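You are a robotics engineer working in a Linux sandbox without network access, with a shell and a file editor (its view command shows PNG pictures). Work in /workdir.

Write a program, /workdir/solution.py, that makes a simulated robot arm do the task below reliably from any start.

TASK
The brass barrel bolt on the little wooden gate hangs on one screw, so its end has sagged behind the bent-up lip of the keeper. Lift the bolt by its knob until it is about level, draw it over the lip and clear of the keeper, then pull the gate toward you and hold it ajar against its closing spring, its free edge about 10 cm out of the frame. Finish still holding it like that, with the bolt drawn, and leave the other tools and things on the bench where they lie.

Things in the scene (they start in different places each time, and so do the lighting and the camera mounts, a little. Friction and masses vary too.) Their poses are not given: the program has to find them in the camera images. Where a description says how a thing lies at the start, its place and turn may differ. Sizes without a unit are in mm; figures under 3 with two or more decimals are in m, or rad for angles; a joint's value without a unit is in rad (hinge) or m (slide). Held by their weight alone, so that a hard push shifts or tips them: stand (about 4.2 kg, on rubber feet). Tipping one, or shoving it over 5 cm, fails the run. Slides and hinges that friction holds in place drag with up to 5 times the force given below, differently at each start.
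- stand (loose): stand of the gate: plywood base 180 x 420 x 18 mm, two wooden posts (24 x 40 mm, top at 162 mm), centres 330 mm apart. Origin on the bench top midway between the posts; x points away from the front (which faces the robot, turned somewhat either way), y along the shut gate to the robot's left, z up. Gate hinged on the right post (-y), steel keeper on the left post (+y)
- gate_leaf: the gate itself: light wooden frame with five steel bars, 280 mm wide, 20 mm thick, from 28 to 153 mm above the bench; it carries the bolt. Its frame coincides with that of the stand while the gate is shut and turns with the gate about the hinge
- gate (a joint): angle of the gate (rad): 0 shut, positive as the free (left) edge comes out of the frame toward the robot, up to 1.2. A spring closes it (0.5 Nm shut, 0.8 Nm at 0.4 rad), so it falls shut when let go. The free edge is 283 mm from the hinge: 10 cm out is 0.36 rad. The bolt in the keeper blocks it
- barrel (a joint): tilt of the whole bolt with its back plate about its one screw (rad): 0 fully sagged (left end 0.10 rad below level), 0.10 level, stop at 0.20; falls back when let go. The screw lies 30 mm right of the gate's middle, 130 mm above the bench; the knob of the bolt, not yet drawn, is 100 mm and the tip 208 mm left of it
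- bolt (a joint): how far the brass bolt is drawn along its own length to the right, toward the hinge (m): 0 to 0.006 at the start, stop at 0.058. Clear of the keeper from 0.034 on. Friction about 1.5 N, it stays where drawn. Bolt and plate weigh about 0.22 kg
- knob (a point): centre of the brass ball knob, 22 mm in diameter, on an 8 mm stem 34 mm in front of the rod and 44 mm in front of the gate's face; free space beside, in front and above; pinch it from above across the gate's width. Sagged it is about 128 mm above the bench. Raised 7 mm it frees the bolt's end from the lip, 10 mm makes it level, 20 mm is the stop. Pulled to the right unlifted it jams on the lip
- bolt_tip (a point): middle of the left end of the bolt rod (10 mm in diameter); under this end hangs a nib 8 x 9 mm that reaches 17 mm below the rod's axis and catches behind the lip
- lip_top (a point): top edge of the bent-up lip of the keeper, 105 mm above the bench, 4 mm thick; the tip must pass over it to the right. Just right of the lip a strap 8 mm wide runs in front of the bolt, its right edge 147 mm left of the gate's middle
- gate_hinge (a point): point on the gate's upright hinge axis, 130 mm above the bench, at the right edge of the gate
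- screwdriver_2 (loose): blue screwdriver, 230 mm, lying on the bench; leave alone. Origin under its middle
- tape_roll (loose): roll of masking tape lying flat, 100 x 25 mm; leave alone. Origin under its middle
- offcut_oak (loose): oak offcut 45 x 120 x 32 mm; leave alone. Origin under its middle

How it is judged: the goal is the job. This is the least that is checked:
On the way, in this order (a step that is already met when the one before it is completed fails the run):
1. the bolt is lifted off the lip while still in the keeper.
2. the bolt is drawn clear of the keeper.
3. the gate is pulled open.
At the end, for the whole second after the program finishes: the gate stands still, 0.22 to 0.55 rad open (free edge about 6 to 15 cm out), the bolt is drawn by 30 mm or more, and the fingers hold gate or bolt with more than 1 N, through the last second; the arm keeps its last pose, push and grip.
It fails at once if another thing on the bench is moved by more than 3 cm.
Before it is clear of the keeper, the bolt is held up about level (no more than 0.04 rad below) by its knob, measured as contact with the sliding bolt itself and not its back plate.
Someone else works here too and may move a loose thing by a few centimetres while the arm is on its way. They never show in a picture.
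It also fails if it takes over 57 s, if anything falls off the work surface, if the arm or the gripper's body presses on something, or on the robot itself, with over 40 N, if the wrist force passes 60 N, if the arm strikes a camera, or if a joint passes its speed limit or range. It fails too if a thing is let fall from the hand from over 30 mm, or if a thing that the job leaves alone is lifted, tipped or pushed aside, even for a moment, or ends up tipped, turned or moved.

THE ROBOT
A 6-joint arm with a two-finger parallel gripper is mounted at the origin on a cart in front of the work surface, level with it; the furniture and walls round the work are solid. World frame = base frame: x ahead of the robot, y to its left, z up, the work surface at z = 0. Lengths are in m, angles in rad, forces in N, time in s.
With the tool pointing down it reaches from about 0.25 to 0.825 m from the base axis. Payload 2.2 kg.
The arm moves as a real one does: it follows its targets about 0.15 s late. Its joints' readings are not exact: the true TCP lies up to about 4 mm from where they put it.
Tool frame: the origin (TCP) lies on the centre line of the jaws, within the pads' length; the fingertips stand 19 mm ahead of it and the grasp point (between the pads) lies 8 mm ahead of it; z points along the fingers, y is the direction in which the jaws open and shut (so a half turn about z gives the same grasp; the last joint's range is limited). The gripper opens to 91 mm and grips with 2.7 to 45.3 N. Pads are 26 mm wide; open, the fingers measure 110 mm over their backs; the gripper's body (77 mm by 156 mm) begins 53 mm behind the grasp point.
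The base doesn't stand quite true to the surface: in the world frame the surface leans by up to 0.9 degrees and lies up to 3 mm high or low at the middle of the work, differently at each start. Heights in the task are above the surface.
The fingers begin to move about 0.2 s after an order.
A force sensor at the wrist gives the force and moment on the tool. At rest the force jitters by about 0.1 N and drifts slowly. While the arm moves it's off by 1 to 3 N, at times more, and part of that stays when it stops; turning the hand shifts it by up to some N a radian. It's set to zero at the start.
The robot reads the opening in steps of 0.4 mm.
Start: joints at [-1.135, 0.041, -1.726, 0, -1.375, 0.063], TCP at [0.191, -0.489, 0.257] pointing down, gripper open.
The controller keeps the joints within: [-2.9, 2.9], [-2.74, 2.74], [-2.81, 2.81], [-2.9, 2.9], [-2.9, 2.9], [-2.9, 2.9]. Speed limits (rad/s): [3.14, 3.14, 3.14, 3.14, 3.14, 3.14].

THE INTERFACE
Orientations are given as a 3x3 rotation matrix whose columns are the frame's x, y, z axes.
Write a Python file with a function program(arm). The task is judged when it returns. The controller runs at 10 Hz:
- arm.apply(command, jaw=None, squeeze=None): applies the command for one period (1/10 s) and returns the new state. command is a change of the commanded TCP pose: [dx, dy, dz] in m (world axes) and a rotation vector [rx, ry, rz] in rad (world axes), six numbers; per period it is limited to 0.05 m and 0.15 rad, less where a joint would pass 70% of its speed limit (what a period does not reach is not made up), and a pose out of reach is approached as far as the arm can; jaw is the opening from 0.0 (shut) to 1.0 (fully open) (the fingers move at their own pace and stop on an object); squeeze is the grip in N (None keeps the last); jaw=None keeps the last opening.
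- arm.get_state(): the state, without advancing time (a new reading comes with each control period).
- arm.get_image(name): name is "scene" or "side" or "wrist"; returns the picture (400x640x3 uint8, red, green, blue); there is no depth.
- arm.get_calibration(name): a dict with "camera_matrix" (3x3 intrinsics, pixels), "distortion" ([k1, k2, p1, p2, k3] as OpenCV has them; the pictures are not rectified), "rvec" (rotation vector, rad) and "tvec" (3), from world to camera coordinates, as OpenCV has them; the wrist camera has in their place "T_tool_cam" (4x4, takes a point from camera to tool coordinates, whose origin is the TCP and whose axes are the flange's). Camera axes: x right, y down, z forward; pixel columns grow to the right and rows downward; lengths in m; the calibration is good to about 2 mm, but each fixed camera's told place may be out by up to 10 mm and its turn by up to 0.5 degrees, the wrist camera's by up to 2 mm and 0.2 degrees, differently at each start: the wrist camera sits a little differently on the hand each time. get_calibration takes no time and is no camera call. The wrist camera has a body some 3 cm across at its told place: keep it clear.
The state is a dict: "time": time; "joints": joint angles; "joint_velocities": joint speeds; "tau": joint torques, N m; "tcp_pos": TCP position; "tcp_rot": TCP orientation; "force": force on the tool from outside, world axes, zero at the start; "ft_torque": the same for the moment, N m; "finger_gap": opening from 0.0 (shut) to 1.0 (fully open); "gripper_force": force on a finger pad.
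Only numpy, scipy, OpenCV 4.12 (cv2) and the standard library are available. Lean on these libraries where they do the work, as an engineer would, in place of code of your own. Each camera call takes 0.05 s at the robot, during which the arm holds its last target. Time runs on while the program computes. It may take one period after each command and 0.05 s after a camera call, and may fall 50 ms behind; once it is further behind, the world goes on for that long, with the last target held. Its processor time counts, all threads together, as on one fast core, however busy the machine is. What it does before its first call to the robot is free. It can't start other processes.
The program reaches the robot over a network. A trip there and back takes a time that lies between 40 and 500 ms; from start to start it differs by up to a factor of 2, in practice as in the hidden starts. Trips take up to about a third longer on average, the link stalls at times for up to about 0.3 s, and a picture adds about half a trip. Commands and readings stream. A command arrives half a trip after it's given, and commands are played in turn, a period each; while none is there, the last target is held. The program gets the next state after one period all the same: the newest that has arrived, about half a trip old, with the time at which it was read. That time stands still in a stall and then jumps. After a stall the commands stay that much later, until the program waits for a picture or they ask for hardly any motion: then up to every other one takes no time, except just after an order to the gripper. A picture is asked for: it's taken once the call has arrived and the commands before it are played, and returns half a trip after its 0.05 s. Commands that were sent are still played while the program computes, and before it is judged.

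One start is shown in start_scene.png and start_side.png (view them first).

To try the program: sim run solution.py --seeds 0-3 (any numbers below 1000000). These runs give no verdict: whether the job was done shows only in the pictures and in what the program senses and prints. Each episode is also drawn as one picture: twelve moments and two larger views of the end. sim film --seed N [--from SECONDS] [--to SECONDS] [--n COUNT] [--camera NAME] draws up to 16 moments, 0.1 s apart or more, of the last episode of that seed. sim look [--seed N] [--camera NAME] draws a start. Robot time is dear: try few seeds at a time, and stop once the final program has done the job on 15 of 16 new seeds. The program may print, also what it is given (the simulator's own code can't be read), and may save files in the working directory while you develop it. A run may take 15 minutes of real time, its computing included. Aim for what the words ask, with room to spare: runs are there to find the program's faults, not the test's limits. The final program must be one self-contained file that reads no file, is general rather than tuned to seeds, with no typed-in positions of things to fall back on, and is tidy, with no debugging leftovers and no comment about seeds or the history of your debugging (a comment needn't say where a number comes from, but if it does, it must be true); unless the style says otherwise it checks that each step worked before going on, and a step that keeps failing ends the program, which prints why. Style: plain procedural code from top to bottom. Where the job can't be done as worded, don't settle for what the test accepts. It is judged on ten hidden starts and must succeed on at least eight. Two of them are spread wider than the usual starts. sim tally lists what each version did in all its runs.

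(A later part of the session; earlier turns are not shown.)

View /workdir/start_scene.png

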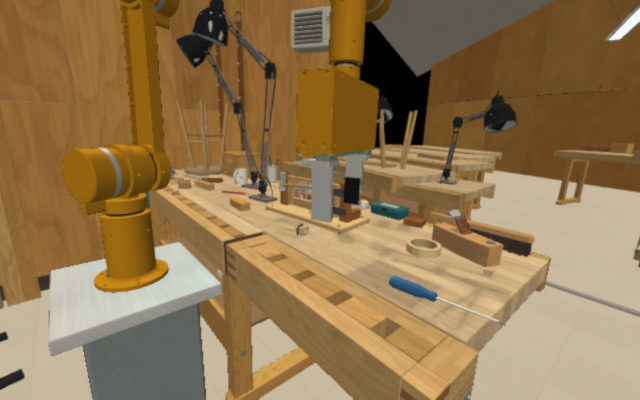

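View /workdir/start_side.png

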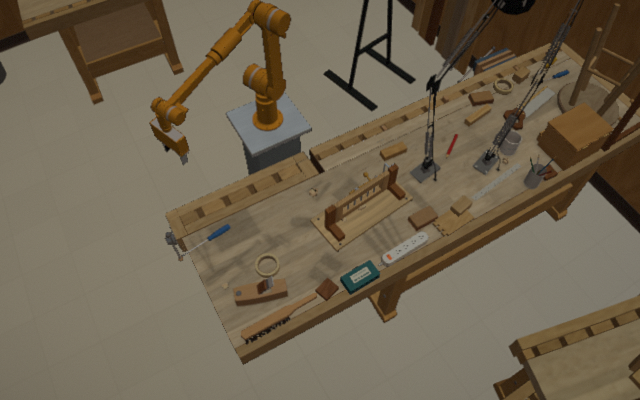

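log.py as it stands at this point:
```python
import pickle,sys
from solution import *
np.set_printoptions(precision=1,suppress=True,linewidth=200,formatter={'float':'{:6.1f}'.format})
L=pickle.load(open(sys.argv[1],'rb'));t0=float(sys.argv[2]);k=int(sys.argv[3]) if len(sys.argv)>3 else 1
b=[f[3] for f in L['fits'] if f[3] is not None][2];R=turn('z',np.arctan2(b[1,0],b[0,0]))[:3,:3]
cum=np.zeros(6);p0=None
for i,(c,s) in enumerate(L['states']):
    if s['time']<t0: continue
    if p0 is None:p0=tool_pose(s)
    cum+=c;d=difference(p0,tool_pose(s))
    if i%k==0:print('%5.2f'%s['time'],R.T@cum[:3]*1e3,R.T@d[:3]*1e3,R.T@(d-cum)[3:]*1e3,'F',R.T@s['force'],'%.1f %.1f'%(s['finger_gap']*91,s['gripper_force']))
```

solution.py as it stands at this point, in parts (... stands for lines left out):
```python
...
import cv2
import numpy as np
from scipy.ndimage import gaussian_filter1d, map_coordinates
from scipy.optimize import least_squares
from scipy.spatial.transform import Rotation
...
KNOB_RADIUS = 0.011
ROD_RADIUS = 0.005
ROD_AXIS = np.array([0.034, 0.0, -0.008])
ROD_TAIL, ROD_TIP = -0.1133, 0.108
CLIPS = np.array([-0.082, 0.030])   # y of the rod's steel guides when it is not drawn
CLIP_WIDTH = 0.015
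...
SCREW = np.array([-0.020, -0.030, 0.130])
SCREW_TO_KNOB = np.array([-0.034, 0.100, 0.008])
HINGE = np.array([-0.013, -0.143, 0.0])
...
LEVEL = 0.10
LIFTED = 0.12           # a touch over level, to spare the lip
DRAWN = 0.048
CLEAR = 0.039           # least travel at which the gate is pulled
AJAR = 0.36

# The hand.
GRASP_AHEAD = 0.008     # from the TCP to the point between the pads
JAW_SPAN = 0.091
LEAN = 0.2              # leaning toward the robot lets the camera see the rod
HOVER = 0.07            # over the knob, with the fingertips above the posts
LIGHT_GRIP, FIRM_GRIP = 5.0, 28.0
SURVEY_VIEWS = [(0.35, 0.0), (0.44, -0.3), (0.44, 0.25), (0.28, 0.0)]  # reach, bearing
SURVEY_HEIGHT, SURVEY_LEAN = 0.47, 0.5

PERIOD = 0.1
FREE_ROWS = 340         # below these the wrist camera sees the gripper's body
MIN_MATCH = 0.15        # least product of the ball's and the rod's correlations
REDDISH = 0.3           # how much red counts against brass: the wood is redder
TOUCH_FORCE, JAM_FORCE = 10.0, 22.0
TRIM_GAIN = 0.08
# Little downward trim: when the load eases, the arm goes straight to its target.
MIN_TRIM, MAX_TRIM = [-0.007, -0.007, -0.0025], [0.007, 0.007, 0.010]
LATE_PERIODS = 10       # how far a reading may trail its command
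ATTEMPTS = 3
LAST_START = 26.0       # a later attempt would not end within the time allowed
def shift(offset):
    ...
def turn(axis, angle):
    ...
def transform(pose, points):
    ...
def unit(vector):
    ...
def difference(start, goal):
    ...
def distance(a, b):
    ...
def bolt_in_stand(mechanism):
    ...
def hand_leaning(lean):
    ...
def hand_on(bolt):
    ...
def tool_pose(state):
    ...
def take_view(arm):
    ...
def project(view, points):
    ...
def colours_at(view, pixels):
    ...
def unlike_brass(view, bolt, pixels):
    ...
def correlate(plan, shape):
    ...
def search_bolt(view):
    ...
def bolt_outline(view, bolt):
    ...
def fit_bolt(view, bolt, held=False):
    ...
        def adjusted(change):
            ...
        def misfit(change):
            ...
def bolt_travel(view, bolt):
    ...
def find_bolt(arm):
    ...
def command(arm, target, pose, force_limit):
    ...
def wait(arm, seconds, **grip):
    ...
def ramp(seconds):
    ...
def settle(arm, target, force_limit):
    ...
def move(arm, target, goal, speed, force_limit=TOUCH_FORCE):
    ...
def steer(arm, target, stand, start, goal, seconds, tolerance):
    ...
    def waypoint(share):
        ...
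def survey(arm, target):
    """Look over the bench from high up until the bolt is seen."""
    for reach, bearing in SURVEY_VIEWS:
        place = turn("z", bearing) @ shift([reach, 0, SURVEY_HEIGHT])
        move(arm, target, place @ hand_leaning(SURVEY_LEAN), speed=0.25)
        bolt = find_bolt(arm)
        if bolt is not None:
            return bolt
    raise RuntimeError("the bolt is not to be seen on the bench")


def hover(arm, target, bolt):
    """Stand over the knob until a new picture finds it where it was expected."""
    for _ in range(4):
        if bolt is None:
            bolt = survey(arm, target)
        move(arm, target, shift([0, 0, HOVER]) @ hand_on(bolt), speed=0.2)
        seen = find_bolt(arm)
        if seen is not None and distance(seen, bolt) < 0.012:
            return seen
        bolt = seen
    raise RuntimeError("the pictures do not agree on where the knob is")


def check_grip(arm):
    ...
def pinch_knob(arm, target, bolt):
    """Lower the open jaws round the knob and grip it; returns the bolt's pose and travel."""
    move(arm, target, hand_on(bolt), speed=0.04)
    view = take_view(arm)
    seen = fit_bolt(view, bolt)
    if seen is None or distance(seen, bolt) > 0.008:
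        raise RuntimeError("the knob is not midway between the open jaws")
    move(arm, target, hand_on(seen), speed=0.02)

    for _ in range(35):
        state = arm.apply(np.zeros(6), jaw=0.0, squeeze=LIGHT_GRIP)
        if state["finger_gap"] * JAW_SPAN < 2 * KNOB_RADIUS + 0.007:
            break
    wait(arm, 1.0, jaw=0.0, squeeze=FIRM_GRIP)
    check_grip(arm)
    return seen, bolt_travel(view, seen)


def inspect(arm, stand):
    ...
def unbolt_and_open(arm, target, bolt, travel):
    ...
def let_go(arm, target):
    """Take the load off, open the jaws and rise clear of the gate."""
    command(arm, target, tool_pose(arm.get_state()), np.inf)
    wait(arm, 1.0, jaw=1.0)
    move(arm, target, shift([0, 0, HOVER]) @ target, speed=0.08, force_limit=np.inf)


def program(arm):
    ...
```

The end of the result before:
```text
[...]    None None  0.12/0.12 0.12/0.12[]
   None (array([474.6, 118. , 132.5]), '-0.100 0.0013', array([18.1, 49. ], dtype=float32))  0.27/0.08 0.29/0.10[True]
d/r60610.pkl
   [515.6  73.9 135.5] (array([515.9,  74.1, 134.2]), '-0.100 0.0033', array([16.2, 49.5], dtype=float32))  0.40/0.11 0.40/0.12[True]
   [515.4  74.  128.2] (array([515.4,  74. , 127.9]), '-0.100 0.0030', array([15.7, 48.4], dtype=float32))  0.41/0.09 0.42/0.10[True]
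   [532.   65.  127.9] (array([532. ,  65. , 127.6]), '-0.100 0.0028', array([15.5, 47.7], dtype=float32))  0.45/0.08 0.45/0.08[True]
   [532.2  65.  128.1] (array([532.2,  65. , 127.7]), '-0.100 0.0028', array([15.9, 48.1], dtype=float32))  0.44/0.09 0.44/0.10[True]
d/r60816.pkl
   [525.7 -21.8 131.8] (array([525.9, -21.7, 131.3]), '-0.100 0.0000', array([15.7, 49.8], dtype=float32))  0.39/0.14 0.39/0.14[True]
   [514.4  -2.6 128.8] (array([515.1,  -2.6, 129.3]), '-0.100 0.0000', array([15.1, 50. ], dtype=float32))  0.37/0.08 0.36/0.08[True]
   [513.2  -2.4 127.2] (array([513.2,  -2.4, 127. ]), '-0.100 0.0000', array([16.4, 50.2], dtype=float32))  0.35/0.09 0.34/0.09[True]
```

```bash
cd /workdir; python3 - <<'E'
s=open('solution.py').read()
s=s.replace("MIN_MATCH = 0.15 ","MIN_MATCH = 0.12 ")
s=s.replace("HOVER = 0.07            # over the knob, with the fingertips above the posts","HOVER = [-0.035, 0.0, 0.045]    # before and above the knob: clear even of a nudged stand")
s=s.replace("move(arm, target, shift([0, 0, HOVER]) @ hand_on(bolt), speed=0.2)","move(arm, target, hand_on(bolt @ shift(HOVER)), speed=0.2)")
s=s.replace("shift([0, 0, HOVER]) @ target","shift([0, 0, HOVER[2]]) @ target")
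s=s.replace("hand_on(bolt), speed=0.04)","hand_on(bolt), speed=0.03)")
s=s.replace('''        if bolt is not None:
            return bolt
    raise RuntimeError("the bolt is not to''','''        if bolt is not None:
            # From this far off the known height is better than the fitted one.
            bolt[2, 3] = bolt_in_stand(np.zeros(3))[2, 3]
            return bolt
    raise RuntimeError("the bolt is not to''')
s=s.replace("Stand over the knob until","Stand by the knob until")
open('solution.py','w').write(s)
E
cat solution.py wrap.py > dbg.py; sim run dbg.py --seeds 1; sim run dbg.py --seeds 5-7
```

```text
seed 1: ran (33.14 s, 1.27 s of it while the program computed)
  peaks (forces smoothed over 0.04 s; joint_speed as a share of its limit): {'wrist_N': 9.15, 'joint_speed': 0.35}
  printed:
    t4.5  [474.5 118.1 133.1] yaw0.715 roll-0.100 inhand [ -53.3 -118.4  356. ] F [1.  1.6 0.5] gap91.0 g0.0
    t8.2  [475.1 115.9 127.9] yaw0.713 roll-0.100 inhand [24.3  1.7 59.8] F [1.4 1.9 0.5] gap91.0 g0.0
    t11.3  [475.1 115.3 127.3] yaw0.714 roll-0.100 inhand [-0.6 -0.1  9.4] F [1.7 1.7 0.4] gap91.0 g0.0
        travel0 0.0013
    t17.7  [475.2 115.5 139.2] yaw0.713 roll0.019 inhand [-0.3 -0.9  8.8] F [ 2.9  3.3 -0.9] gap20.7 g28.0
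        tilt 0.119 travel 0.0003 angle -0.000
    t23.5  [506.3  79.4 138.5] yaw0.713 roll0.027 inhand [-0.4 -1.   8.9] F [ 1.5  5.  -2.5] gap20.7 g28.0
        tilt 0.125 travel 0.0478 angle 0.000
    t28.9  [479.8  25.7 138.6] yaw1.065 roll0.020 inhand [-0.3 -0.9  8.9] F [ 6.7 -1.7 -1.5] gap20.7 g28.0
        tilt 0.126 travel 0.0453 angle 0.358
    Holding the gate 0.36 rad open, the bolt drawn by 45 mm.
    DRAW tilt 0.120..0.121 x -0.0..0.1 last sec mm 0.02
    d/r60542.pkl
seed 1 drawn, picture: /workdir/pics/film_9_1.png
1 run
seed 5: ran (32.8 s, 1.25 s of it while the program computed)
  peaks (forces smoothed over 0.04 s; joint_speed as a share of its limit): {'wrist_N': 6.32, 'joint_speed': 0.35}
  printed:
    t4.5  [612.3  86.2 136.5] yaw-0.399 roll-0.100 inhand [ 69.1 -86.6 419.2] F [-0.6 -1.2 -0.9] gap91.0 g0.0
    t8.4  [614.7  85.  125.5] yaw-0.396 roll-0.100 inhand [27.1 -0.2 62.7] F [-0.6 -0.7 -0.7] gap91.0 g0.0
    t11.7  [614.8  84.1 125.3] yaw-0.392 roll-0.100 inhand [-0.1  0.5  9.2] F [-0.3 -0.5  0. ] gap91.0 g0.0
        travel0 -0.0005
    t17.8  [614.5  83.1 138.2] yaw-0.393 roll0.031 inhand [-0.8  1.   8.4] F [ 0.5  4.5 -2. ] gap20.7 g28.0
        tilt 0.128 travel 0.0000 angle -0.000
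    t23.4  [596.   38.1 137. ] yaw-0.395 roll0.033 inhand [-0.7  0.9  8.1] F [ 0.1  5.1 -2.1] gap20.7 g28.0
        tilt 0.131 travel 0.0488 angle -0.001
    t28.7  [535.   35.3 137. ] yaw-0.028 roll0.027 inhand [-0.6  0.9  8.1] F [ 4.9 -1.6 -2. ] gap20.7 g28.0
        tilt 0.132 travel 0.0490 angle 0.362
    Holding the gate 0.36 rad open, the bolt drawn by 49 mm.
    DRAW tilt 0.118..0.122 x -0.1..-0.1 last sec mm 0.02
    d/r60623.pkl
seed 6: ran (33.69 s, 1.32 s of it while the program computed)
  peaks (forces smoothed over 0.04 s; joint_speed as a share of its limit): {'wrist_N': 12.27, 'joint_speed': 0.35}
  printed:
    t4.6  [486.6 -56.1 138. ] yaw-0.232 roll-0.100 inhand [-40.3  55.7 357.4] F [-0.6 -0.6 -0.5] gap91.0 g0.0
    t8.5  [487.6 -58.7 132.3] yaw-0.236 roll-0.100 inhand [27.3  2.2 55.9] F [-1.2 -0.3  0.1] gap91.0 g0.0
    t11.7  [487.5 -59.5 131.6] yaw-0.235 roll-0.100 inhand [-0.5  0.3  9.5] F [-1.4 -0.6 -0.2] gap91.0 g0.0
        travel0 0.0048
    t18.3  [487.1 -60.9 142.9] yaw-0.234 roll0.018 inhand [-1.2  1.   9.6] F [ 0.8  1.5 -3.8] gap20.7 g28.0
        tilt 0.118 travel 0.0055 angle 0.000
    t24.1  [ 477.2 -102.1  140.8] yaw-0.235 roll-0.002 inhand [-1.1  1.   9.3] F [1.  4.1 4.3] gap20.7 g28.0
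        tilt 0.092 travel 0.0480 angle 0.001
    t29.4  [ 417.1 -114.5  141.8] yaw0.131 roll-0.002 inhand [-1.   1.1  9.1] F [ 5.5 -4.9  1. ] gap20.7 g28.0
        tilt 0.111 travel 0.0475 angle 0.366
    Holding the gate 0.37 rad open, the bolt drawn by 48 mm.
    DRAW tilt 0.127..0.136 x 0.3..0.8 last sec mm 0.02
    d/r60693.pkl
seed 7: ran (31.02 s, 1.26 s of it while the program computed)
  peaks (forces smoothed over 0.04 s; joint_speed as a share of its limit): {'wrist_N': 9.36, 'joint_speed': 0.35}
  printed:
    t4.2  [520.9 205.5 149.3] yaw-0.485 roll-0.100 inhand [  -4.8 -205.9  364. ] F [-1.   0.  -0.2] gap91.0 g0.0
    t7.8  [528.4 211.  130.4] yaw-0.486 roll-0.100 inhand [29.6 -8.3 57.3] F [-0.4  0.3  0.4] gap91.0 g0.0
    t10.7  [528.4 210.4 129.9] yaw-0.484 roll-0.100 inhand [-0.2  0.2  9.4] F [-0.7  0.3 -0. ] gap91.0 g0.0
        travel0 0.0013
    t16.8  [528.2 209.9 141.7] yaw-0.484 roll0.018 inhand [-0.9 -0.1  8.6] F [ 1.9 -2.6 -1.1] gap20.7 g28.0
        tilt 0.119 travel 0.0013 angle 0.000
    t22.3  [506.7 168.9 141.4] yaw-0.486 roll0.032 inhand [-1.  -0.2  8.8] F [-2.2  2.9 -4.5] gap20.7 g28.0
        tilt 0.129 travel 0.0475 angle -0.000
    t27.3  [446.1 171.9 141.2] yaw-0.129 roll0.031 inhand [-0.8 -0.2  8.6] F [ 3.2  2.9 -3.6] gap20.7 g28.0
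        tilt 0.126 travel 0.0478 angle 0.359
    Holding the gate 0.36 rad open, the bolt drawn by 48 mm.
    DRAW tilt 0.116..0.120 x -0.2..0.1 last sec mm 0.02
    d/r60956.pkl
seed 5 drawn, picture: /workdir/pics/film_12_5.png
seed 6 drawn, picture: /workdir/pics/film_12_6.png
seed 7 drawn, picture: /workdir/pics/film_12_7.png
3 run
```

View /workdir/pics/film_12_7.png

```bash
cd /workdir; cat solution.py; python3 log.py d/r60693.pkl 14 3 | head -36
```

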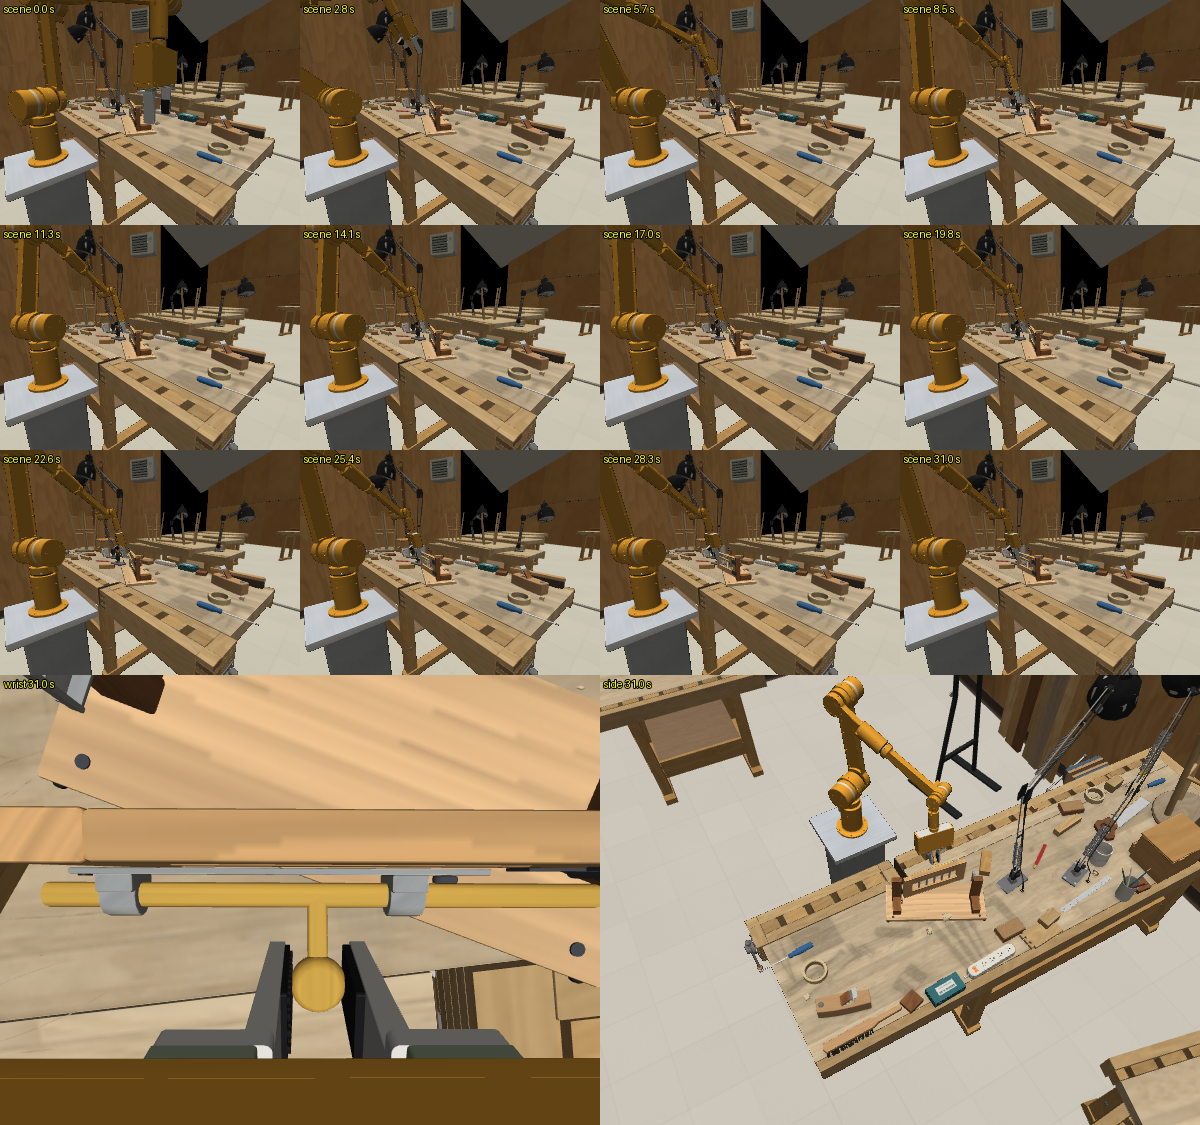

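```text
"""Lift a sagging barrel bolt by its knob, draw it, and hold the gate ajar.

The wrist camera finds the brass bolt by its colour and outline. The hand pinches
the knob and moves as one piece with the bolt: about the bolt's screw, along the
rod, and about the gate's hinge. Poses are 4x4 matrices; units are m, rad, N, s.
"""
import cv2
import numpy as np
from scipy.ndimage import gaussian_filter1d, map_coordinates
from scipy.optimize import least_squares
from scipy.spatial.transform import Rotation

# Bolt frame: origin in the knob, x toward the gate, y along the rod to its tip.
KNOB_RADIUS = 0.011
ROD_RADIUS = 0.005
ROD_AXIS = np.array([0.034, 0.0, -0.008])
ROD_TAIL, ROD_TIP = -0.1133, 0.108
CLIPS = np.array([-0.082, 0.030])   # y of the rod's steel guides when it is not drawn
CLIP_WIDTH = 0.015

# Stand frame: x away from the robot, y to the left, z up from the bench.
SCREW = np.array([-0.020, -0.030, 0.130])
SCREW_TO_KNOB = np.array([-0.034, 0.100, 0.008])
HINGE = np.array([-0.013, -0.143, 0.0])

# A state of the mechanism is (barrel tilt, bolt travel, gate angle).
LEVEL = 0.10
LIFTED = 0.12           # a touch over level, to spare the lip
DRAWN = 0.048
CLEAR = 0.039           # least travel at which the gate is pulled
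AJAR = 0.36

# The hand.
GRASP_AHEAD = 0.008     # from the TCP to the point between the pads
JAW_SPAN = 0.091
LEAN = 0.2              # leaning toward the robot lets the camera see the rod
HOVER = [-0.035, 0.0, 0.045]    # before and above the knob: clear even of a nudged stand
LIGHT_GRIP, FIRM_GRIP = 5.0, 28.0
SURVEY_VIEWS = [(0.35, 0.0), (0.44, -0.3), (0.44, 0.25), (0.28, 0.0)]  # reach, bearing
SURVEY_HEIGHT, SURVEY_LEAN = 0.47, 0.5

PERIOD = 0.1
FREE_ROWS = 340         # below these the wrist camera sees the gripper's body
MIN_MATCH = 0.12        # least product of the ball's and the rod's correlations
REDDISH = 0.3           # how much red counts against brass: the wood is redder
TOUCH_FORCE, JAM_FORCE = 10.0, 22.0
TRIM_GAIN = 0.08
# Little downward trim: when the load eases, the arm goes straight to its target.
MIN_TRIM, MAX_TRIM = [-0.007, -0.007, -0.0025], [0.007, 0.007, 0.010]
LATE_PERIODS = 10       # how far a reading may trail its command
ATTEMPTS = 3
LAST_START = 26.0       # a later attempt would not end within the time allowed


# ---------------------------------------------------------------- geometry

def shift(offset):
    pose = np.eye(4)
    pose[:3, 3] = offset
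    return pose


def turn(axis, angle):
    pose = np.eye(4)
    pose[:3, :3] = Rotation.from_euler(axis, angle).as_matrix()
    return pose


def transform(pose, points):
    return points @ pose[:3, :3].T + pose[:3, 3]


def unit(vector):
    return vector / np.linalg.norm(vector)


def difference(start, goal):
    """Translation and rotation vector, in world axes, from one pose to another."""
    rotation = Rotation.from_matrix(goal[:3, :3] @ start[:3, :3].T)
    return np.r_[goal[:3, 3] - start[:3, 3], rotation.as_rotvec()]


def distance(a, b):
    return np.linalg.norm(a[:3, 3] - b[:3, 3])


def bolt_in_stand(mechanism):
    tilt, travel, angle = mechanism
    gate = shift(HINGE) @ turn("z", angle) @ shift(-HINGE)
    barrel = shift(SCREW) @ turn("x", tilt - LEVEL)
    return gate @ barrel @ shift(SCREW_TO_KNOB - [0, travel, 0])


def hand_leaning(lean):
    return turn("y", -lean) @ turn("x", np.pi)


def hand_on(bolt):
    """The tool pose that has the knob between the pads."""
    return bolt @ hand_leaning(LEAN) @ shift([0, 0, -GRASP_AHEAD])


def tool_pose(state):
    pose = shift(state["tcp_pos"])
    pose[:3, :3] = state["tcp_rot"]
    return pose


# ------------------------------------------------------------------ vision

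def take_view(arm):
    """A wrist picture as two log colour ratios, with the camera's pose and lens.

    The ratios, red/green and green/blue, ignore shading; tinted light only offsets them.
    """
    image = arm.get_image("wrist")[:FREE_ROWS].astype(np.float32)
    lens = arm.get_calibration("wrist")
    red, green, blue = cv2.split(np.log(cv2.GaussianBlur(image, (0, 0), 1.0) + 10))
    return {"red": red - green,
            "yellow": green - blue,
            "camera": tool_pose(arm.get_state()) @ np.array(lens["T_tool_cam"]),
            "matrix": np.array(lens["camera_matrix"]),
            "distortion": np.array(lens["distortion"])}


def project(view, points):
    local = transform(np.linalg.inv(view["camera"]), points)
    pixels, _ = cv2.projectPoints(local, np.zeros(3), np.zeros(3),
                                  view["matrix"], view["distortion"])
    return pixels.reshape(-1, 2)


def colours_at(view, pixels):
    return np.stack([map_coordinates(view[name], [pixels[..., 1], pixels[..., 0]],
                                     order=1, mode="nearest")
                     for name in ("red", "yellow")], axis=-1)


def unlike_brass(view, bolt, pixels):
    """How far the colour at the pixels is from that of the knob's middle."""
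    middle = project(view, bolt[None, :3, 3]) + np.mgrid[-3:4, -3:4].reshape(2, -1).T
    brass = np.median(colours_at(view, middle), axis=0)
    return np.linalg.norm(colours_at(view, pixels) - brass, axis=-1)


def correlate(plan, shape):
    """Normalised correlation of a plan view with a shape and a narrow margin round it."""
    shape = shape.astype(np.float32)
    window = cv2.dilate(shape, cv2.getStructuringElement(cv2.MORPH_ELLIPSE, (7, 7)))
    window /= window.sum()
    share = (shape * window).sum()
    kernel = window * (shape - share) / np.sqrt(share * (1 - share))
    variance = cv2.filter2D(plan ** 2, -1, window) - cv2.filter2D(plan, -1, window) ** 2
    return cv2.filter2D(plan, -1, kernel) / np.sqrt(variance + 0.04 ** 2)


def search_bolt(view):
    """Likely poses of the sagged bolt, best first: a ball beside a rod in a plan view."""
    cell, size = 0.0025, (260, 400)
    sagged = bolt_in_stand(np.zeros(3))
    corner = np.array([0.25, -0.5, sagged[2, 3] + ROD_AXIS[2] / 2])
    to_camera = np.linalg.inv(view["camera"])
    plan_to_ray = np.c_[to_camera[:3, :2] * cell, transform(to_camera, corner)]
    maps = cv2.initUndistortRectifyMap(view["matrix"], view["distortion"],
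                                       np.linalg.inv(plan_to_ray), np.eye(3), size, cv2.CV_32FC1)
    brassy = view["yellow"] - REDDISH * view["red"]
    plan = cv2.remap(brassy - np.median(brassy), *maps, cv2.INTER_LINEAR)
    # Far outside the field of view the lens model folds back into the picture.
    plan *= cv2.warpPerspective(np.ones_like(brassy), view["matrix"] @ plan_to_ray,
                                size, flags=cv2.WARP_INVERSE_MAP)

    y, x = np.mgrid[-54:55, -54:55] * cell
    ball = correlate(plan, np.hypot(x, y) < KNOB_RADIUS)
    yaws = np.arange(-1.2, 1.21, 0.05)
    rods = []
    for yaw in yaws:
        across = x * np.cos(yaw) + y * np.sin(yaw) - ROD_AXIS[0]
        along = y * np.cos(yaw) - x * np.sin(yaw)
        rod = (abs(across) < ROD_RADIUS) & (along > ROD_TAIL) & (along < ROD_TIP)
        rods.append(correlate(plan, rod))
    match = np.maximum(ball, 0) * np.max(rods, axis=0)
    best_yaw = yaws[np.argmax(rods, axis=0)]

    poses = []
    while len(poses) < 4 and match.max() > MIN_MATCH:
        column, row = cv2.minMaxLoc(match)[3]
        knob = [corner[0] + column * cell, corner[1] + row * cell, sagged[2, 3]]
        poses.append(shift(knob) @ turn("z", best_yaw[row, column]) @ turn("x", -LEVEL))
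        cv2.circle(match, (column, row), 5, 0, cv2.FILLED)
    return poses


def bolt_outline(view, bolt):
    """Points on the bolt's silhouette (bolt frame), their outward normals and parts."""
    eye = transform(np.linalg.inv(bolt), view["camera"][:3, 3])
    along = np.array([0.0, 1.0, 0.0])
    outline = []
    u = unit(np.cross(along, eye))
    v = unit(np.cross(eye, u))
    for angle in np.linspace(0.6, 2 * np.pi - 0.6, 30):     # leaves out the stem
        normal = u * np.cos(angle) + v * np.sin(angle)
        outline.append((KNOB_RADIUS * normal, normal, "knob"))
    side = unit(np.cross(along, eye - ROD_AXIS))
    top = np.cross(side, along)
    for y in np.linspace(ROD_TAIL + 0.005, ROD_TIP - 0.005, 30):
        for normal in (side, -side):
            outline.append((ROD_AXIS + y * along + ROD_RADIUS * normal, normal, "rod"))
    for angle in np.linspace(-0.5, 0.5, 8):                 # the keeper can hide the tip
        rim = ROD_RADIUS * (top * np.cos(angle) + side * np.sin(angle))
        outline.append((ROD_AXIS + ROD_TAIL * along + rim, -along, "tail"))
    return [np.array(column) for column in zip(*outline)]


def fit_bolt(view, bolt, held=False):
    """Fit the bolt's pose to the edges of the brass; None if it isn't there.

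    Place and yaw are always fitted, the tilt only when the bolt is held up.
    """
    scales = [0.001, 0.001, 0.003, 0.01] + ([0.01, 1] if held else [1])
    for reach in (14, 7, 4):
        points, normals, parts = bolt_outline(view, bolt)
        pixels = project(view, transform(bolt, points))
        outward = project(view, transform(bolt, points + 0.001 * normals)) - pixels
        outward /= np.linalg.norm(outward, axis=1, keepdims=True)

        steps = np.arange(-reach, reach + 0.1, 0.25)
        samples = pixels[:, None] + outward[:, None] * steps[:, None]
        profiles = unlike_brass(view, bolt, samples)
        rise = gaussian_filter1d(profiles, 3, order=1, mode="nearest") / 0.25
        edges = pixels + outward * steps[rise.argmax(axis=1), None]
        in_picture = np.all((edges > 2) & (edges < np.flip(view["yellow"].shape) - 3), axis=1)
        seen = in_picture & (rise.max(axis=1) > 0.02)
        if seen.sum() < 30:
            return None

        def adjusted(change):
            place = bolt[:3, 3]
            moved = shift(place + change[:3]) @ turn("z", change[3]) @ shift(-place) @ bolt
            return moved @ turn("x", change[4]) if held else moved

        def misfit(change):
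            """Pixel errors; the last unknown is how far blur spreads the brass."""
            model = project(view, transform(adjusted(change), points))
            return (((model - edges) * outward).sum(axis=1) + change[-1]) * seen

        fit = least_squares(misfit, np.zeros(len(scales)), x_scale=scales,
                            loss="cauchy", f_scale=reach / 5, max_nfev=15)
        bolt = adjusted(fit.x)
    agree = seen & (abs(fit.fun) < 1.5)
    if agree[parts == "knob"].mean() < 0.5 or agree[parts == "rod"].mean() < 0.4:
        return None
    return bolt


def bolt_travel(view, bolt):
    """How far the bolt is drawn, from where the steel guides cover the rod."""
    travels = np.arange(-0.004, 0.064, 0.00025)
    covered = (CLIPS[:, None] + np.linspace(-0.5, 0.5, 30) * CLIP_WIDTH).ravel()
    y = (travels[:, None] + covered).ravel()
    points = ROD_AXIS + [0, 0, 1.2 * ROD_RADIUS] + np.outer(y, [0, 1, 0])
    steel = unlike_brass(view, bolt, project(view, transform(bolt, points)))
    return travels[steel.reshape(len(travels), -1).mean(axis=1).argmax()]


def find_bolt(arm):
    view = take_view(arm)
    for rough in search_bolt(view):
        bolt = fit_bolt(view, rough)
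        if bolt is not None and distance(bolt, rough) < 0.03:
            return bolt
    return None


# ------------------------------------------------------------------ motion
# `target` is the pose last commanded; it is kept up to date in place.

def command(arm, target, pose, force_limit):
    state = arm.apply(difference(target, pose))
    target[:] = pose
    force = np.linalg.norm(state["force"])
    if force > force_limit:
        raise RuntimeError(f"the hand met {force:.0f} N of resistance")
    return state


def wait(arm, seconds, **grip):
    for _ in range(round(seconds / PERIOD)):
        arm.apply(np.zeros(6), **grip)


def ramp(seconds):
    """A smooth rise to 1, one value per period."""
    return (1 - np.cos(np.linspace(0, np.pi, int(seconds / PERIOD) + 2)[1:])) / 2


def settle(arm, target, force_limit):
    """Wait until fresh readings show the arm at rest at its target."""
    before = arm.get_state()
    for _ in range(25):
        state = command(arm, target, target, force_limit)
        error = difference(tool_pose(state), target)
        there = np.linalg.norm(error[:3]) < 0.003 and np.linalg.norm(error[3:]) < 0.02
        still = distance(tool_pose(before), tool_pose(state)) < 0.0003
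        if there and still and state["time"] > before["time"]:
            return True
        before = state
    return False


def move(arm, target, goal, speed, force_limit=TOUCH_FORCE):
    """Go straight to a pose, and make up for what the controller left out."""
    for _ in range(2):
        start = target.copy()
        change = difference(start, goal)
        seconds = max(np.linalg.norm(change[:3]) / speed, np.linalg.norm(change[3:]) / 0.6, 0.4)
        for share in ramp(seconds):
            pose = shift(start[:3, 3] + share * change[:3])
            pose[:3, :3] = Rotation.from_rotvec(share * change[3:]).as_matrix() @ start[:3, :3]
            command(arm, target, pose, force_limit)
        if settle(arm, target, force_limit):
            return
        target[:] = tool_pose(arm.get_state())
    raise RuntimeError("the arm did not reach its target")


def steer(arm, target, stand, start, goal, seconds, tolerance):
    """Carry the gripped knob from one state of the mechanism to another.

    Under load, joint friction holds the arm some millimetres off its target, so
    the error is integrated into a trim. Readings arrive late: each is compared
    with the nearest of the recent waypoints. Ends within `tolerance` (stand axes)
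    of the goal or a few seconds late; the caller checks what came of it.
    """
    def waypoint(share):
        return hand_on(stand @ bolt_in_stand(start + share * (goal - start)))

    trim = target[:3, 3] - waypoint(0)[:3, 3]
    recent = [waypoint(0)[:3, 3]]
    for share in np.r_[ramp(seconds), np.ones(35)]:
        pose = waypoint(share)
        recent = recent[-LATE_PERIODS:] + [pose[:3, 3]]
        state = command(arm, target, shift(trim) @ pose, JAM_FORCE)
        errors = np.array(recent) - state["tcp_pos"]
        if share == 1 and np.all(abs(errors[-1] @ stand[:3, :3]) < tolerance):
            return
        error = errors[np.linalg.norm(errors, axis=1).argmin()]
        trim = np.clip(trim + TRIM_GAIN * error, MIN_TRIM, MAX_TRIM)


# ----------------------------------------------------------------- the job

def survey(arm, target):
    """Look over the bench from high up until the bolt is seen."""
    for reach, bearing in SURVEY_VIEWS:
        place = turn("z", bearing) @ shift([reach, 0, SURVEY_HEIGHT])
        move(arm, target, place @ hand_leaning(SURVEY_LEAN), speed=0.25)
        bolt = find_bolt(arm)
        if bolt is not None:
            # From this far off the known height is better than the fitted one.
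            bolt[2, 3] = bolt_in_stand(np.zeros(3))[2, 3]
            return bolt
    raise RuntimeError("the bolt is not to be seen on the bench")


def hover(arm, target, bolt):
    """Stand by the knob until a new picture finds it where it was expected."""
    for _ in range(4):
        if bolt is None:
            bolt = survey(arm, target)
        move(arm, target, hand_on(bolt @ shift(HOVER)), speed=0.2)
        seen = find_bolt(arm)
        if seen is not None and distance(seen, bolt) < 0.012:
            return seen
        bolt = seen
    raise RuntimeError("the pictures do not agree on where the knob is")


def check_grip(arm):
    state = arm.get_state()
    gap = state["finger_gap"] * JAW_SPAN
    if abs(gap - 2 * KNOB_RADIUS) > 0.005 or state["gripper_force"] < 2.0:
        raise RuntimeError(f"the knob is not in the grip (jaws {gap * 1000:.0f} mm apart)")


def pinch_knob(arm, target, bolt):
    """Lower the open jaws round the knob and grip it; returns the bolt's pose and travel."""
    move(arm, target, hand_on(bolt), speed=0.03)
    view = take_view(arm)
    seen = fit_bolt(view, bolt)
    if seen is None or distance(seen, bolt) > 0.008:
        raise RuntimeError("the knob is not midway between the open jaws")
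    move(arm, target, hand_on(seen), speed=0.02)

    for _ in range(35):
        state = arm.apply(np.zeros(6), jaw=0.0, squeeze=LIGHT_GRIP)
        if state["finger_gap"] * JAW_SPAN < 2 * KNOB_RADIUS + 0.007:
            break
    wait(arm, 1.0, jaw=0.0, squeeze=FIRM_GRIP)
    check_grip(arm)
    return seen, bolt_travel(view, seen)


def inspect(arm, stand):
    """Check the grip, and measure the state of the mechanism in a new picture."""
    view = take_view(arm)
    check_grip(arm)
    in_hand = tool_pose(arm.get_state()) @ np.linalg.inv(hand_on(np.eye(4)))
    bolt = fit_bolt(view, in_hand, held=True)
    if bolt is None:
        raise RuntimeError("the bolt has not followed the hand")
    travel = bolt_travel(view, bolt)
    knob = transform(np.linalg.inv(stand), bolt[:3, 3]) - HINGE
    shut = bolt_in_stand([LEVEL, travel, 0])[:3, 3] - HINGE
    tilt = LEVEL + (knob[2] - shut[2]) / (SCREW_TO_KNOB[1] - travel)
    angle = np.arctan2(knob[1], knob[0]) - np.arctan2(shut[1], shut[0])
    return tilt, travel, angle


def unbolt_and_open(arm, target, bolt, travel):
    """With the knob in the grip: lift, draw and pull, checking each step."""
    sagged = np.array([0.0, travel, 0.0])
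    lifted = np.array([LIFTED, travel, 0.0])
    drawn = np.array([LIFTED, DRAWN, 0.0])
    ajar = np.array([LIFTED, DRAWN, AJAR])
    # Motions start from where the hand is, measurements from where the bolt was seen.
    stand = tool_pose(arm.get_state()) @ np.linalg.inv(hand_on(bolt_in_stand(sagged)))
    stand_seen = bolt @ np.linalg.inv(bolt_in_stand(sagged))

    steer(arm, target, stand, sagged, lifted, 2.5, tolerance=[0.003, 0.003, 0.001])
    tilt, travel, angle = inspect(arm, stand_seen)
    if tilt < LEVEL - 0.02:
        raise RuntimeError(f"the bolt still hangs {LEVEL - tilt:.2f} rad below level")

    steer(arm, target, stand, lifted, drawn, 5.0, tolerance=[0.003, 0.003, 0.002])
    tilt, travel, angle = inspect(arm, stand_seen)
    if travel < CLEAR:
        raise RuntimeError(f"the bolt is drawn by only {travel * 1000:.0f} mm")

    steer(arm, target, stand, drawn, ajar, 4.0, tolerance=[0.003, 0.003, 0.003])
    wait(arm, 0.5)
    tilt, travel, angle = inspect(arm, stand_seen)
    if abs(angle - AJAR) > 0.08 or travel < 0.034:
        steer(arm, target, stand, ajar, drawn, 2.0, tolerance=[0.005, 0.005, 0.005])
        raise RuntimeError(f"the gate is at {angle:.2f} rad, the bolt at {travel * 1000:.0f} mm")
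    wait(arm, 1.5)
    print(f"Holding the gate {angle:.2f} rad open, the bolt drawn by {travel * 1000:.0f} mm.")


def let_go(arm, target):
    """Take the load off, open the jaws and rise clear of the gate."""
    command(arm, target, tool_pose(arm.get_state()), np.inf)
    wait(arm, 1.0, jaw=1.0)
    move(arm, target, shift([0, 0, HOVER[2]]) @ target, speed=0.08, force_limit=np.inf)


def program(arm):
    target = tool_pose(arm.get_state())
    bolt = None
    for attempt in range(1, ATTEMPTS + 1):
        try:
            if attempt > 1:
                let_go(arm, target)
            bolt = hover(arm, target, bolt)
            bolt, travel = pinch_knob(arm, target, bolt)
            unbolt_and_open(arm, target, bolt, travel)
            return
        except RuntimeError as reason:
            print(f"Attempt {attempt} failed: {reason}.")
        if arm.get_state()["time"] > LAST_START:
            break
    print("Giving up: out of attempts or time.")
14.11 [   0.0    0.0    0.0] [   0.0   -0.0    0.0] [  -0.0   -0.0   -0.0] F [  -3.4    9.3   -0.7] 21.9 5.0
14.43 [   0.0    0.0    0.0] [   0.1    0.3   -0.0] [   1.0   -0.6   -0.1] F [  -2.6    9.9   -2.1] 20.7 28.0
14.59 [   0.0    0.0    0.0] [   0.1    0.3   -0.1] [   1.0   -0.6   -0.0] F [  -2.5   10.0   -2.1] 20.7 28.0
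15.03 [  -0.0   -0.0    0.4] [   0.1    0.3   -0.0] [  -6.0    3.3   -0.2] F [  -2.4    9.9   -2.1] 20.7 28.0
15.28 [  -0.0   -0.1    1.4] [   0.1    0.3   -0.0] [ -17.2    3.3   -0.3] F [  -2.6   10.0   -2.1] 20.7 28.0
15.64 [  -0.0   -0.3    3.1] [   0.2    0.4   -0.1] [ -32.7    3.5    2.9] F [  -6.0    4.8    3.6] 20.7 28.0
15.94 [  -0.0   -0.5    5.1] [   0.2    0.3   -0.1] [ -43.2    3.7    3.7] F [  -2.6    5.1    0.3] 20.7 28.0
16.23 [  -0.1   -0.8    7.2] [   0.0    0.1    0.1] [ -49.3    3.7    4.3] F [   2.0    5.4   -5.0] 20.7 28.0
16.52 [   0.0   -1.0    9.3] [  -0.6   -0.4    1.7] [ -50.2    4.0    4.9] F [   0.8    5.8    1.1] 20.7 28.0
16.78 [   0.2   -1.1   11.0] [  -1.3   -0.8    2.8] [ -47.0    5.0    5.4] F [   0.3    5.3    1.6] 20.7 28.0
17.05 [   0.5   -1.0   12.0] [  -0.6   -1.2    5.1] [ -37.4    3.0    4.7] F [   0.1    4.1    2.3] 20.7 28.0
17.41 [   0.6   -0.9   12.3] [  -0.5   -1.7    9.1] [ -15.7    1.7    0.7] F [   0.6    4.5   -0.9] 20.7 28.0
18.38 [   0.7   -0.8   12.4] [  -0.1   -2.0   12.0] [  -2.4    1.9   -0.6] F [   0.7    1.3   -3.8] 20.7 28.0
18.68 [   0.7   -1.2   12.2] [   0.0   -2.0   12.1] [  -2.4    1.8   -0.7] F [   0.9    0.8   -3.8] 20.7 28.0
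18.96 [   0.7   -2.5   12.0] [   0.0   -2.0   12.1] [  -2.3    1.7   -0.7] F [   0.8    0.6   -4.1] 20.7 28.0
19.27 [   0.7   -4.5   11.8] [   0.0   -1.9   12.1] [  -2.4    1.8    0.2] F [   1.1   -0.2   -3.9] 20.7 28.0
19.57 [   0.8   -7.0   11.6] [   0.0   -2.1   12.1] [  -0.5    2.1    0.9] F [   0.4    4.5   -1.9] 20.7 28.0
19.88 [   0.8  -10.2   11.3] [   0.3   -5.0   12.0] [  -1.4    2.1    0.2] F [  -0.1    4.5   -2.6] 20.7 28.0
20.15 [   0.7  -13.7   11.1] [   0.4   -7.7   11.9] [  -2.2    2.2   -0.1] F [  -1.8    5.0   -2.3] 20.7 28.0
20.47 [   0.6  -17.5   10.8] [   0.6  -10.9   12.2] [  -1.6    1.8   -0.4] F [  -3.5    4.7   -3.5] 20.7 28.0
20.77 [   0.5  -21.4   10.5] [   0.8  -13.0   12.3] [  -1.4    1.7   -0.5] F [  -4.4    4.4   -3.8] 20.7 28.0
21.08 [   0.3  -25.4   10.1] [   0.8  -16.9   12.2] [  -1.4    1.6   -0.5] F [  -4.4    4.4   -3.6] 20.7 28.0
21.38 [   0.1  -29.3    9.7] [   0.7  -20.9   12.1] [  -1.5    1.6   -0.5] F [  -3.5    4.6   -3.2] 20.7 28.0
21.68 [  -0.0  -32.9    9.4] [   0.6  -24.9   11.9] [  -1.7    1.8   -0.4] F [  -2.7    4.8   -3.3] 20.7 28.0
21.97 [  -0.1  -36.1    9.2] [   0.5  -28.7   11.6] [  -1.8    1.2   -0.3] F [  -3.1    4.8   -2.9] 20.7 28.0
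22.23 [  -0.2  -38.9    9.1] [   0.5  -31.9   11.4] [  -1.9    0.8   -0.2] F [  -3.2    4.6   -2.3] 20.7 28.0
22.59 [  -0.3  -41.1    9.1] [   0.5  -36.1   11.2] [  -2.0    0.6   -0.1] F [  -3.2    4.5   -2.6] 20.7 28.0
22.88 [  -0.4  -42.6    9.0] [   0.4  -39.0   10.7] [  -2.3   -0.6    0.3] F [  -2.7    4.8   -0.2] 20.7 28.0
23.18 [  -0.5  -43.4    9.0] [   0.2  -41.4   10.1] [  -2.4   -1.4    0.4] F [  -0.8    4.1    2.3] 20.7 28.0
24.16 [  -0.6  -43.6    9.1] [  -0.2  -44.4    9.7] [  -2.3   -1.1    0.0] F [   1.0    4.1    4.3] 20.7 28.0
24.44 [  -1.9  -44.0    9.3] [  -0.2  -44.4    9.7] [  -2.3   -1.1   -7.9] F [   0.9    4.1    4.3] 20.7 28.0
24.72 [  -4.6  -44.8    9.4] [  -0.2  -44.4    9.7] [  -2.5   -1.0  -23.5] F [   0.8    4.1    4.3] 20.7 28.0
25.05 [  -8.7  -46.0    9.6] [  -1.9  -44.9    9.6] [  -1.8   -1.0  -39.4] F [   1.0    4.3    5.2] 20.7 28.0
25.36 [ -13.9  -47.7    9.8] [  -4.6  -45.7    9.6] [  -1.6   -1.2  -52.7] F [   0.8    4.6    5.2] 20.7 28.0
25.65 [ -19.7  -49.9    9.9] [  -9.4  -47.2    9.6] [  -2.2    3.3  -64.8] F [   1.8    3.4    4.3] 20.7 28.0
25.96 [ -26.2  -52.5   10.1] [ -14.8  -49.0    9.7] [  -2.4    6.3  -73.7] F [   2.5    1.8    4.7] 20.7 28.0
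```

```bash
cd /workdir; python3 - <<'E'
s=open('solution.py').read()
s=s.replace('''def find_bolt(arm):
''','''def find_bolt(arm, from_afar=False):
    """The sagged bolt's pose in a new picture, or None."""
''')
s=s.replace('''distance(bolt, rough) < 0.03:
''','''distance(bolt, rough) < (0.05 if from_afar else 0.02):
            if from_afar:       # the known height is then better than the fitted one
                bolt[:3, 3] = rough[:3, 3]
''')
s=s.replace('''        bolt = find_bolt(arm)
        if bolt is not None:
            # From this far off the known height is better than the fitted one.
            bolt[2, 3] = bolt_in_stand(np.zeros(3))[2, 3]
''','''        bolt = find_bolt(arm, from_afar=True)
        if bolt is not None:
''')
s=s.replace('''the caller checks what came of it.
''','''the caller checks what came of it.
    Returns the most that the hand dipped below its path.
''')
s=s.replace('''    for share in np.r_[ramp''','''    dip = 0.0
    for share in np.r_[ramp''').replace('''< tolerance):
            return
''','''< tolerance):
            break
''').replace('''MIN_TRIM, MAX_TRIM)
''','''MIN_TRIM, MAX_TRIM)
        dip = max(dip, error[2])
    return dip
''')
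s=s.replace('''rad below level")

    steer(''','''rad below level")
    print(f"Bolt lifted to {tilt - LEVEL:+.3f} rad from level.")

    dip = steer(''')
s=s.replace('''only {travel * 1000:.0f} mm")
''','''only {travel * 1000:.0f} mm")
    print(f"Bolt drawn by {travel * 1000:.0f} mm, now {tilt - LEVEL:+.3f} rad from level; "
          f"the hand dipped {dip * 1000:.1f} mm at most.")
''')
open('solution.py','w').write(s)
E
cat > t6.py <<'E'
import pickle,glob
src=open('solution.py').read().replace('    if agree[parts == "knob"]','    G[:]=[agree[parts==k].mean() for k in ("knob","rod")]\n    if agree[parts == "knob"]').replace("> 0.02)","> TH)")
G=[];exec(src);MIN_MATCH=0.05
class A:
    def __init__(s,im,st): s.im,s.st=im,st
    def get_image(s,n): return s.im
    def get_state(s): return s.st
    def get_calibration(s,n): return L['cal'][n]
for f in sorted(glob.glob('d/r*')):
  L=pickle.load(open(f,'rb'));print(f)
  v0=take_view(A(*L['fits'][0][:2]));C=search_bolt(v0)
  for TH in (.02,.012):
    o=''
    for im,st,b0,b,px in L['fits']:
      if b is not None: fit_bolt(take_view(A(im,st)),b0,st['finger_gap']<.5);o+=' %.2f/%.2f'%tuple(G)
    o+=' false:'
    for c in C[1:]:
      G[:]=0,0;r=fit_bolt(v0,c);o+=' %.2f/%.2f'%tuple(G)+('' if r is None else '!')
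    print(TH,o)
E
python3 t6.py
```

```text
d/r60394.pkl
0.02  1.00/0.82 1.00/0.78 1.00/0.85 1.00/0.82 1.00/0.80 1.00/0.82 false: 0.00/0.00 0.00/0.00 0.23/0.50
0.012  1.00/0.83 1.00/0.82 1.00/0.85 1.00/0.82 1.00/0.80 1.00/0.82 false: 0.73/0.27 0.20/0.37 0.00/0.00
d/r60433.pkl
0.02  1.00/0.85 1.00/0.82 1.00/0.85 0.93/0.78 0.93/0.83 0.93/0.83 false: 0.00/0.00 0.80/0.18 0.20/0.38
0.012  1.00/0.87 1.00/0.82 1.00/0.85 0.93/0.78 0.93/0.83 0.93/0.83 false: 0.10/0.45 0.77/0.18 0.10/0.35
d/r60542.pkl
0.02  1.00/0.82 1.00/0.57 1.00/0.85 0.97/0.77 1.00/0.82 1.00/0.85 false: 0.23/0.28 0.00/0.00 0.00/0.00
0.012  1.00/0.83 1.00/0.57 1.00/0.85 0.97/0.77 1.00/0.82 1.00/0.85 false: 0.53/0.33 0.53/0.37 0.57/0.17
d/r60610.pkl
0.02  1.00/0.83 1.00/0.82 1.00/0.78 1.00/0.82 1.00/0.85 1.00/0.82 1.00/0.80 0.97/0.83 false: 0.37/0.32 0.43/0.58 0.40/0.28
0.012  1.00/0.83 1.00/0.82 1.00/0.78 1.00/0.82 1.00/0.85 1.00/0.82 1.00/0.80 0.97/0.85 false: 0.43/0.30 0.47/0.63 0.37/0.42
d/r60623.pkl
0.02  0.97/0.80 1.00/0.78 1.00/0.80 0.97/0.80 1.00/0.80 1.00/0.80 false: 0.70/0.17 0.70/0.33 0.63/0.18
0.012  0.97/0.80 1.00/0.80 1.00/0.80 0.97/0.80 1.00/0.80 1.00/0.80 false: 0.40/0.35 0.70/0.37 0.63/0.22
d/r60693.pkl
0.02  1.00/0.82 1.00/0.75 1.00/0.82 1.00/0.78 1.00/0.82 0.90/0.82 false: 0.73/0.23 0.77/0.20 0.67/0.37
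0.012  1.00/0.82 1.00/0.75 1.00/0.82 1.00/0.78 1.00/0.82 0.90/0.82 false: 0.63/0.28 0.47/0.17 0.50/0.45!
d/r60816.pkl
0.02  1.00/0.82 1.00/0.82 1.00/0.78 1.00/0.80 0.97/0.80 1.00/0.78 0.93/0.83 false: 0.90/0.23 0.00/0.00 0.50/0.13
0.012  1.00/0.87 1.00/0.82 1.00/0.82 1.00/0.80 0.97/0.80 1.00/0.82 0.93/0.83 false: 0.90/0.22 0.00/0.00 0.40/0.17
d/r60956.pkl
0.02  1.00/0.83 1.00/0.73 1.00/0.85 0.97/0.78 0.93/0.83 0.93/0.83 false: 0.00/0.00 0.00/0.00 0.87/0.33
0.012  1.00/0.83 1.00/0.73 1.00/0.85 0.97/0.78 0.93/0.83 0.93/0.83 false: 0.00/0.00 0.37/0.32 0.70/0.30
```

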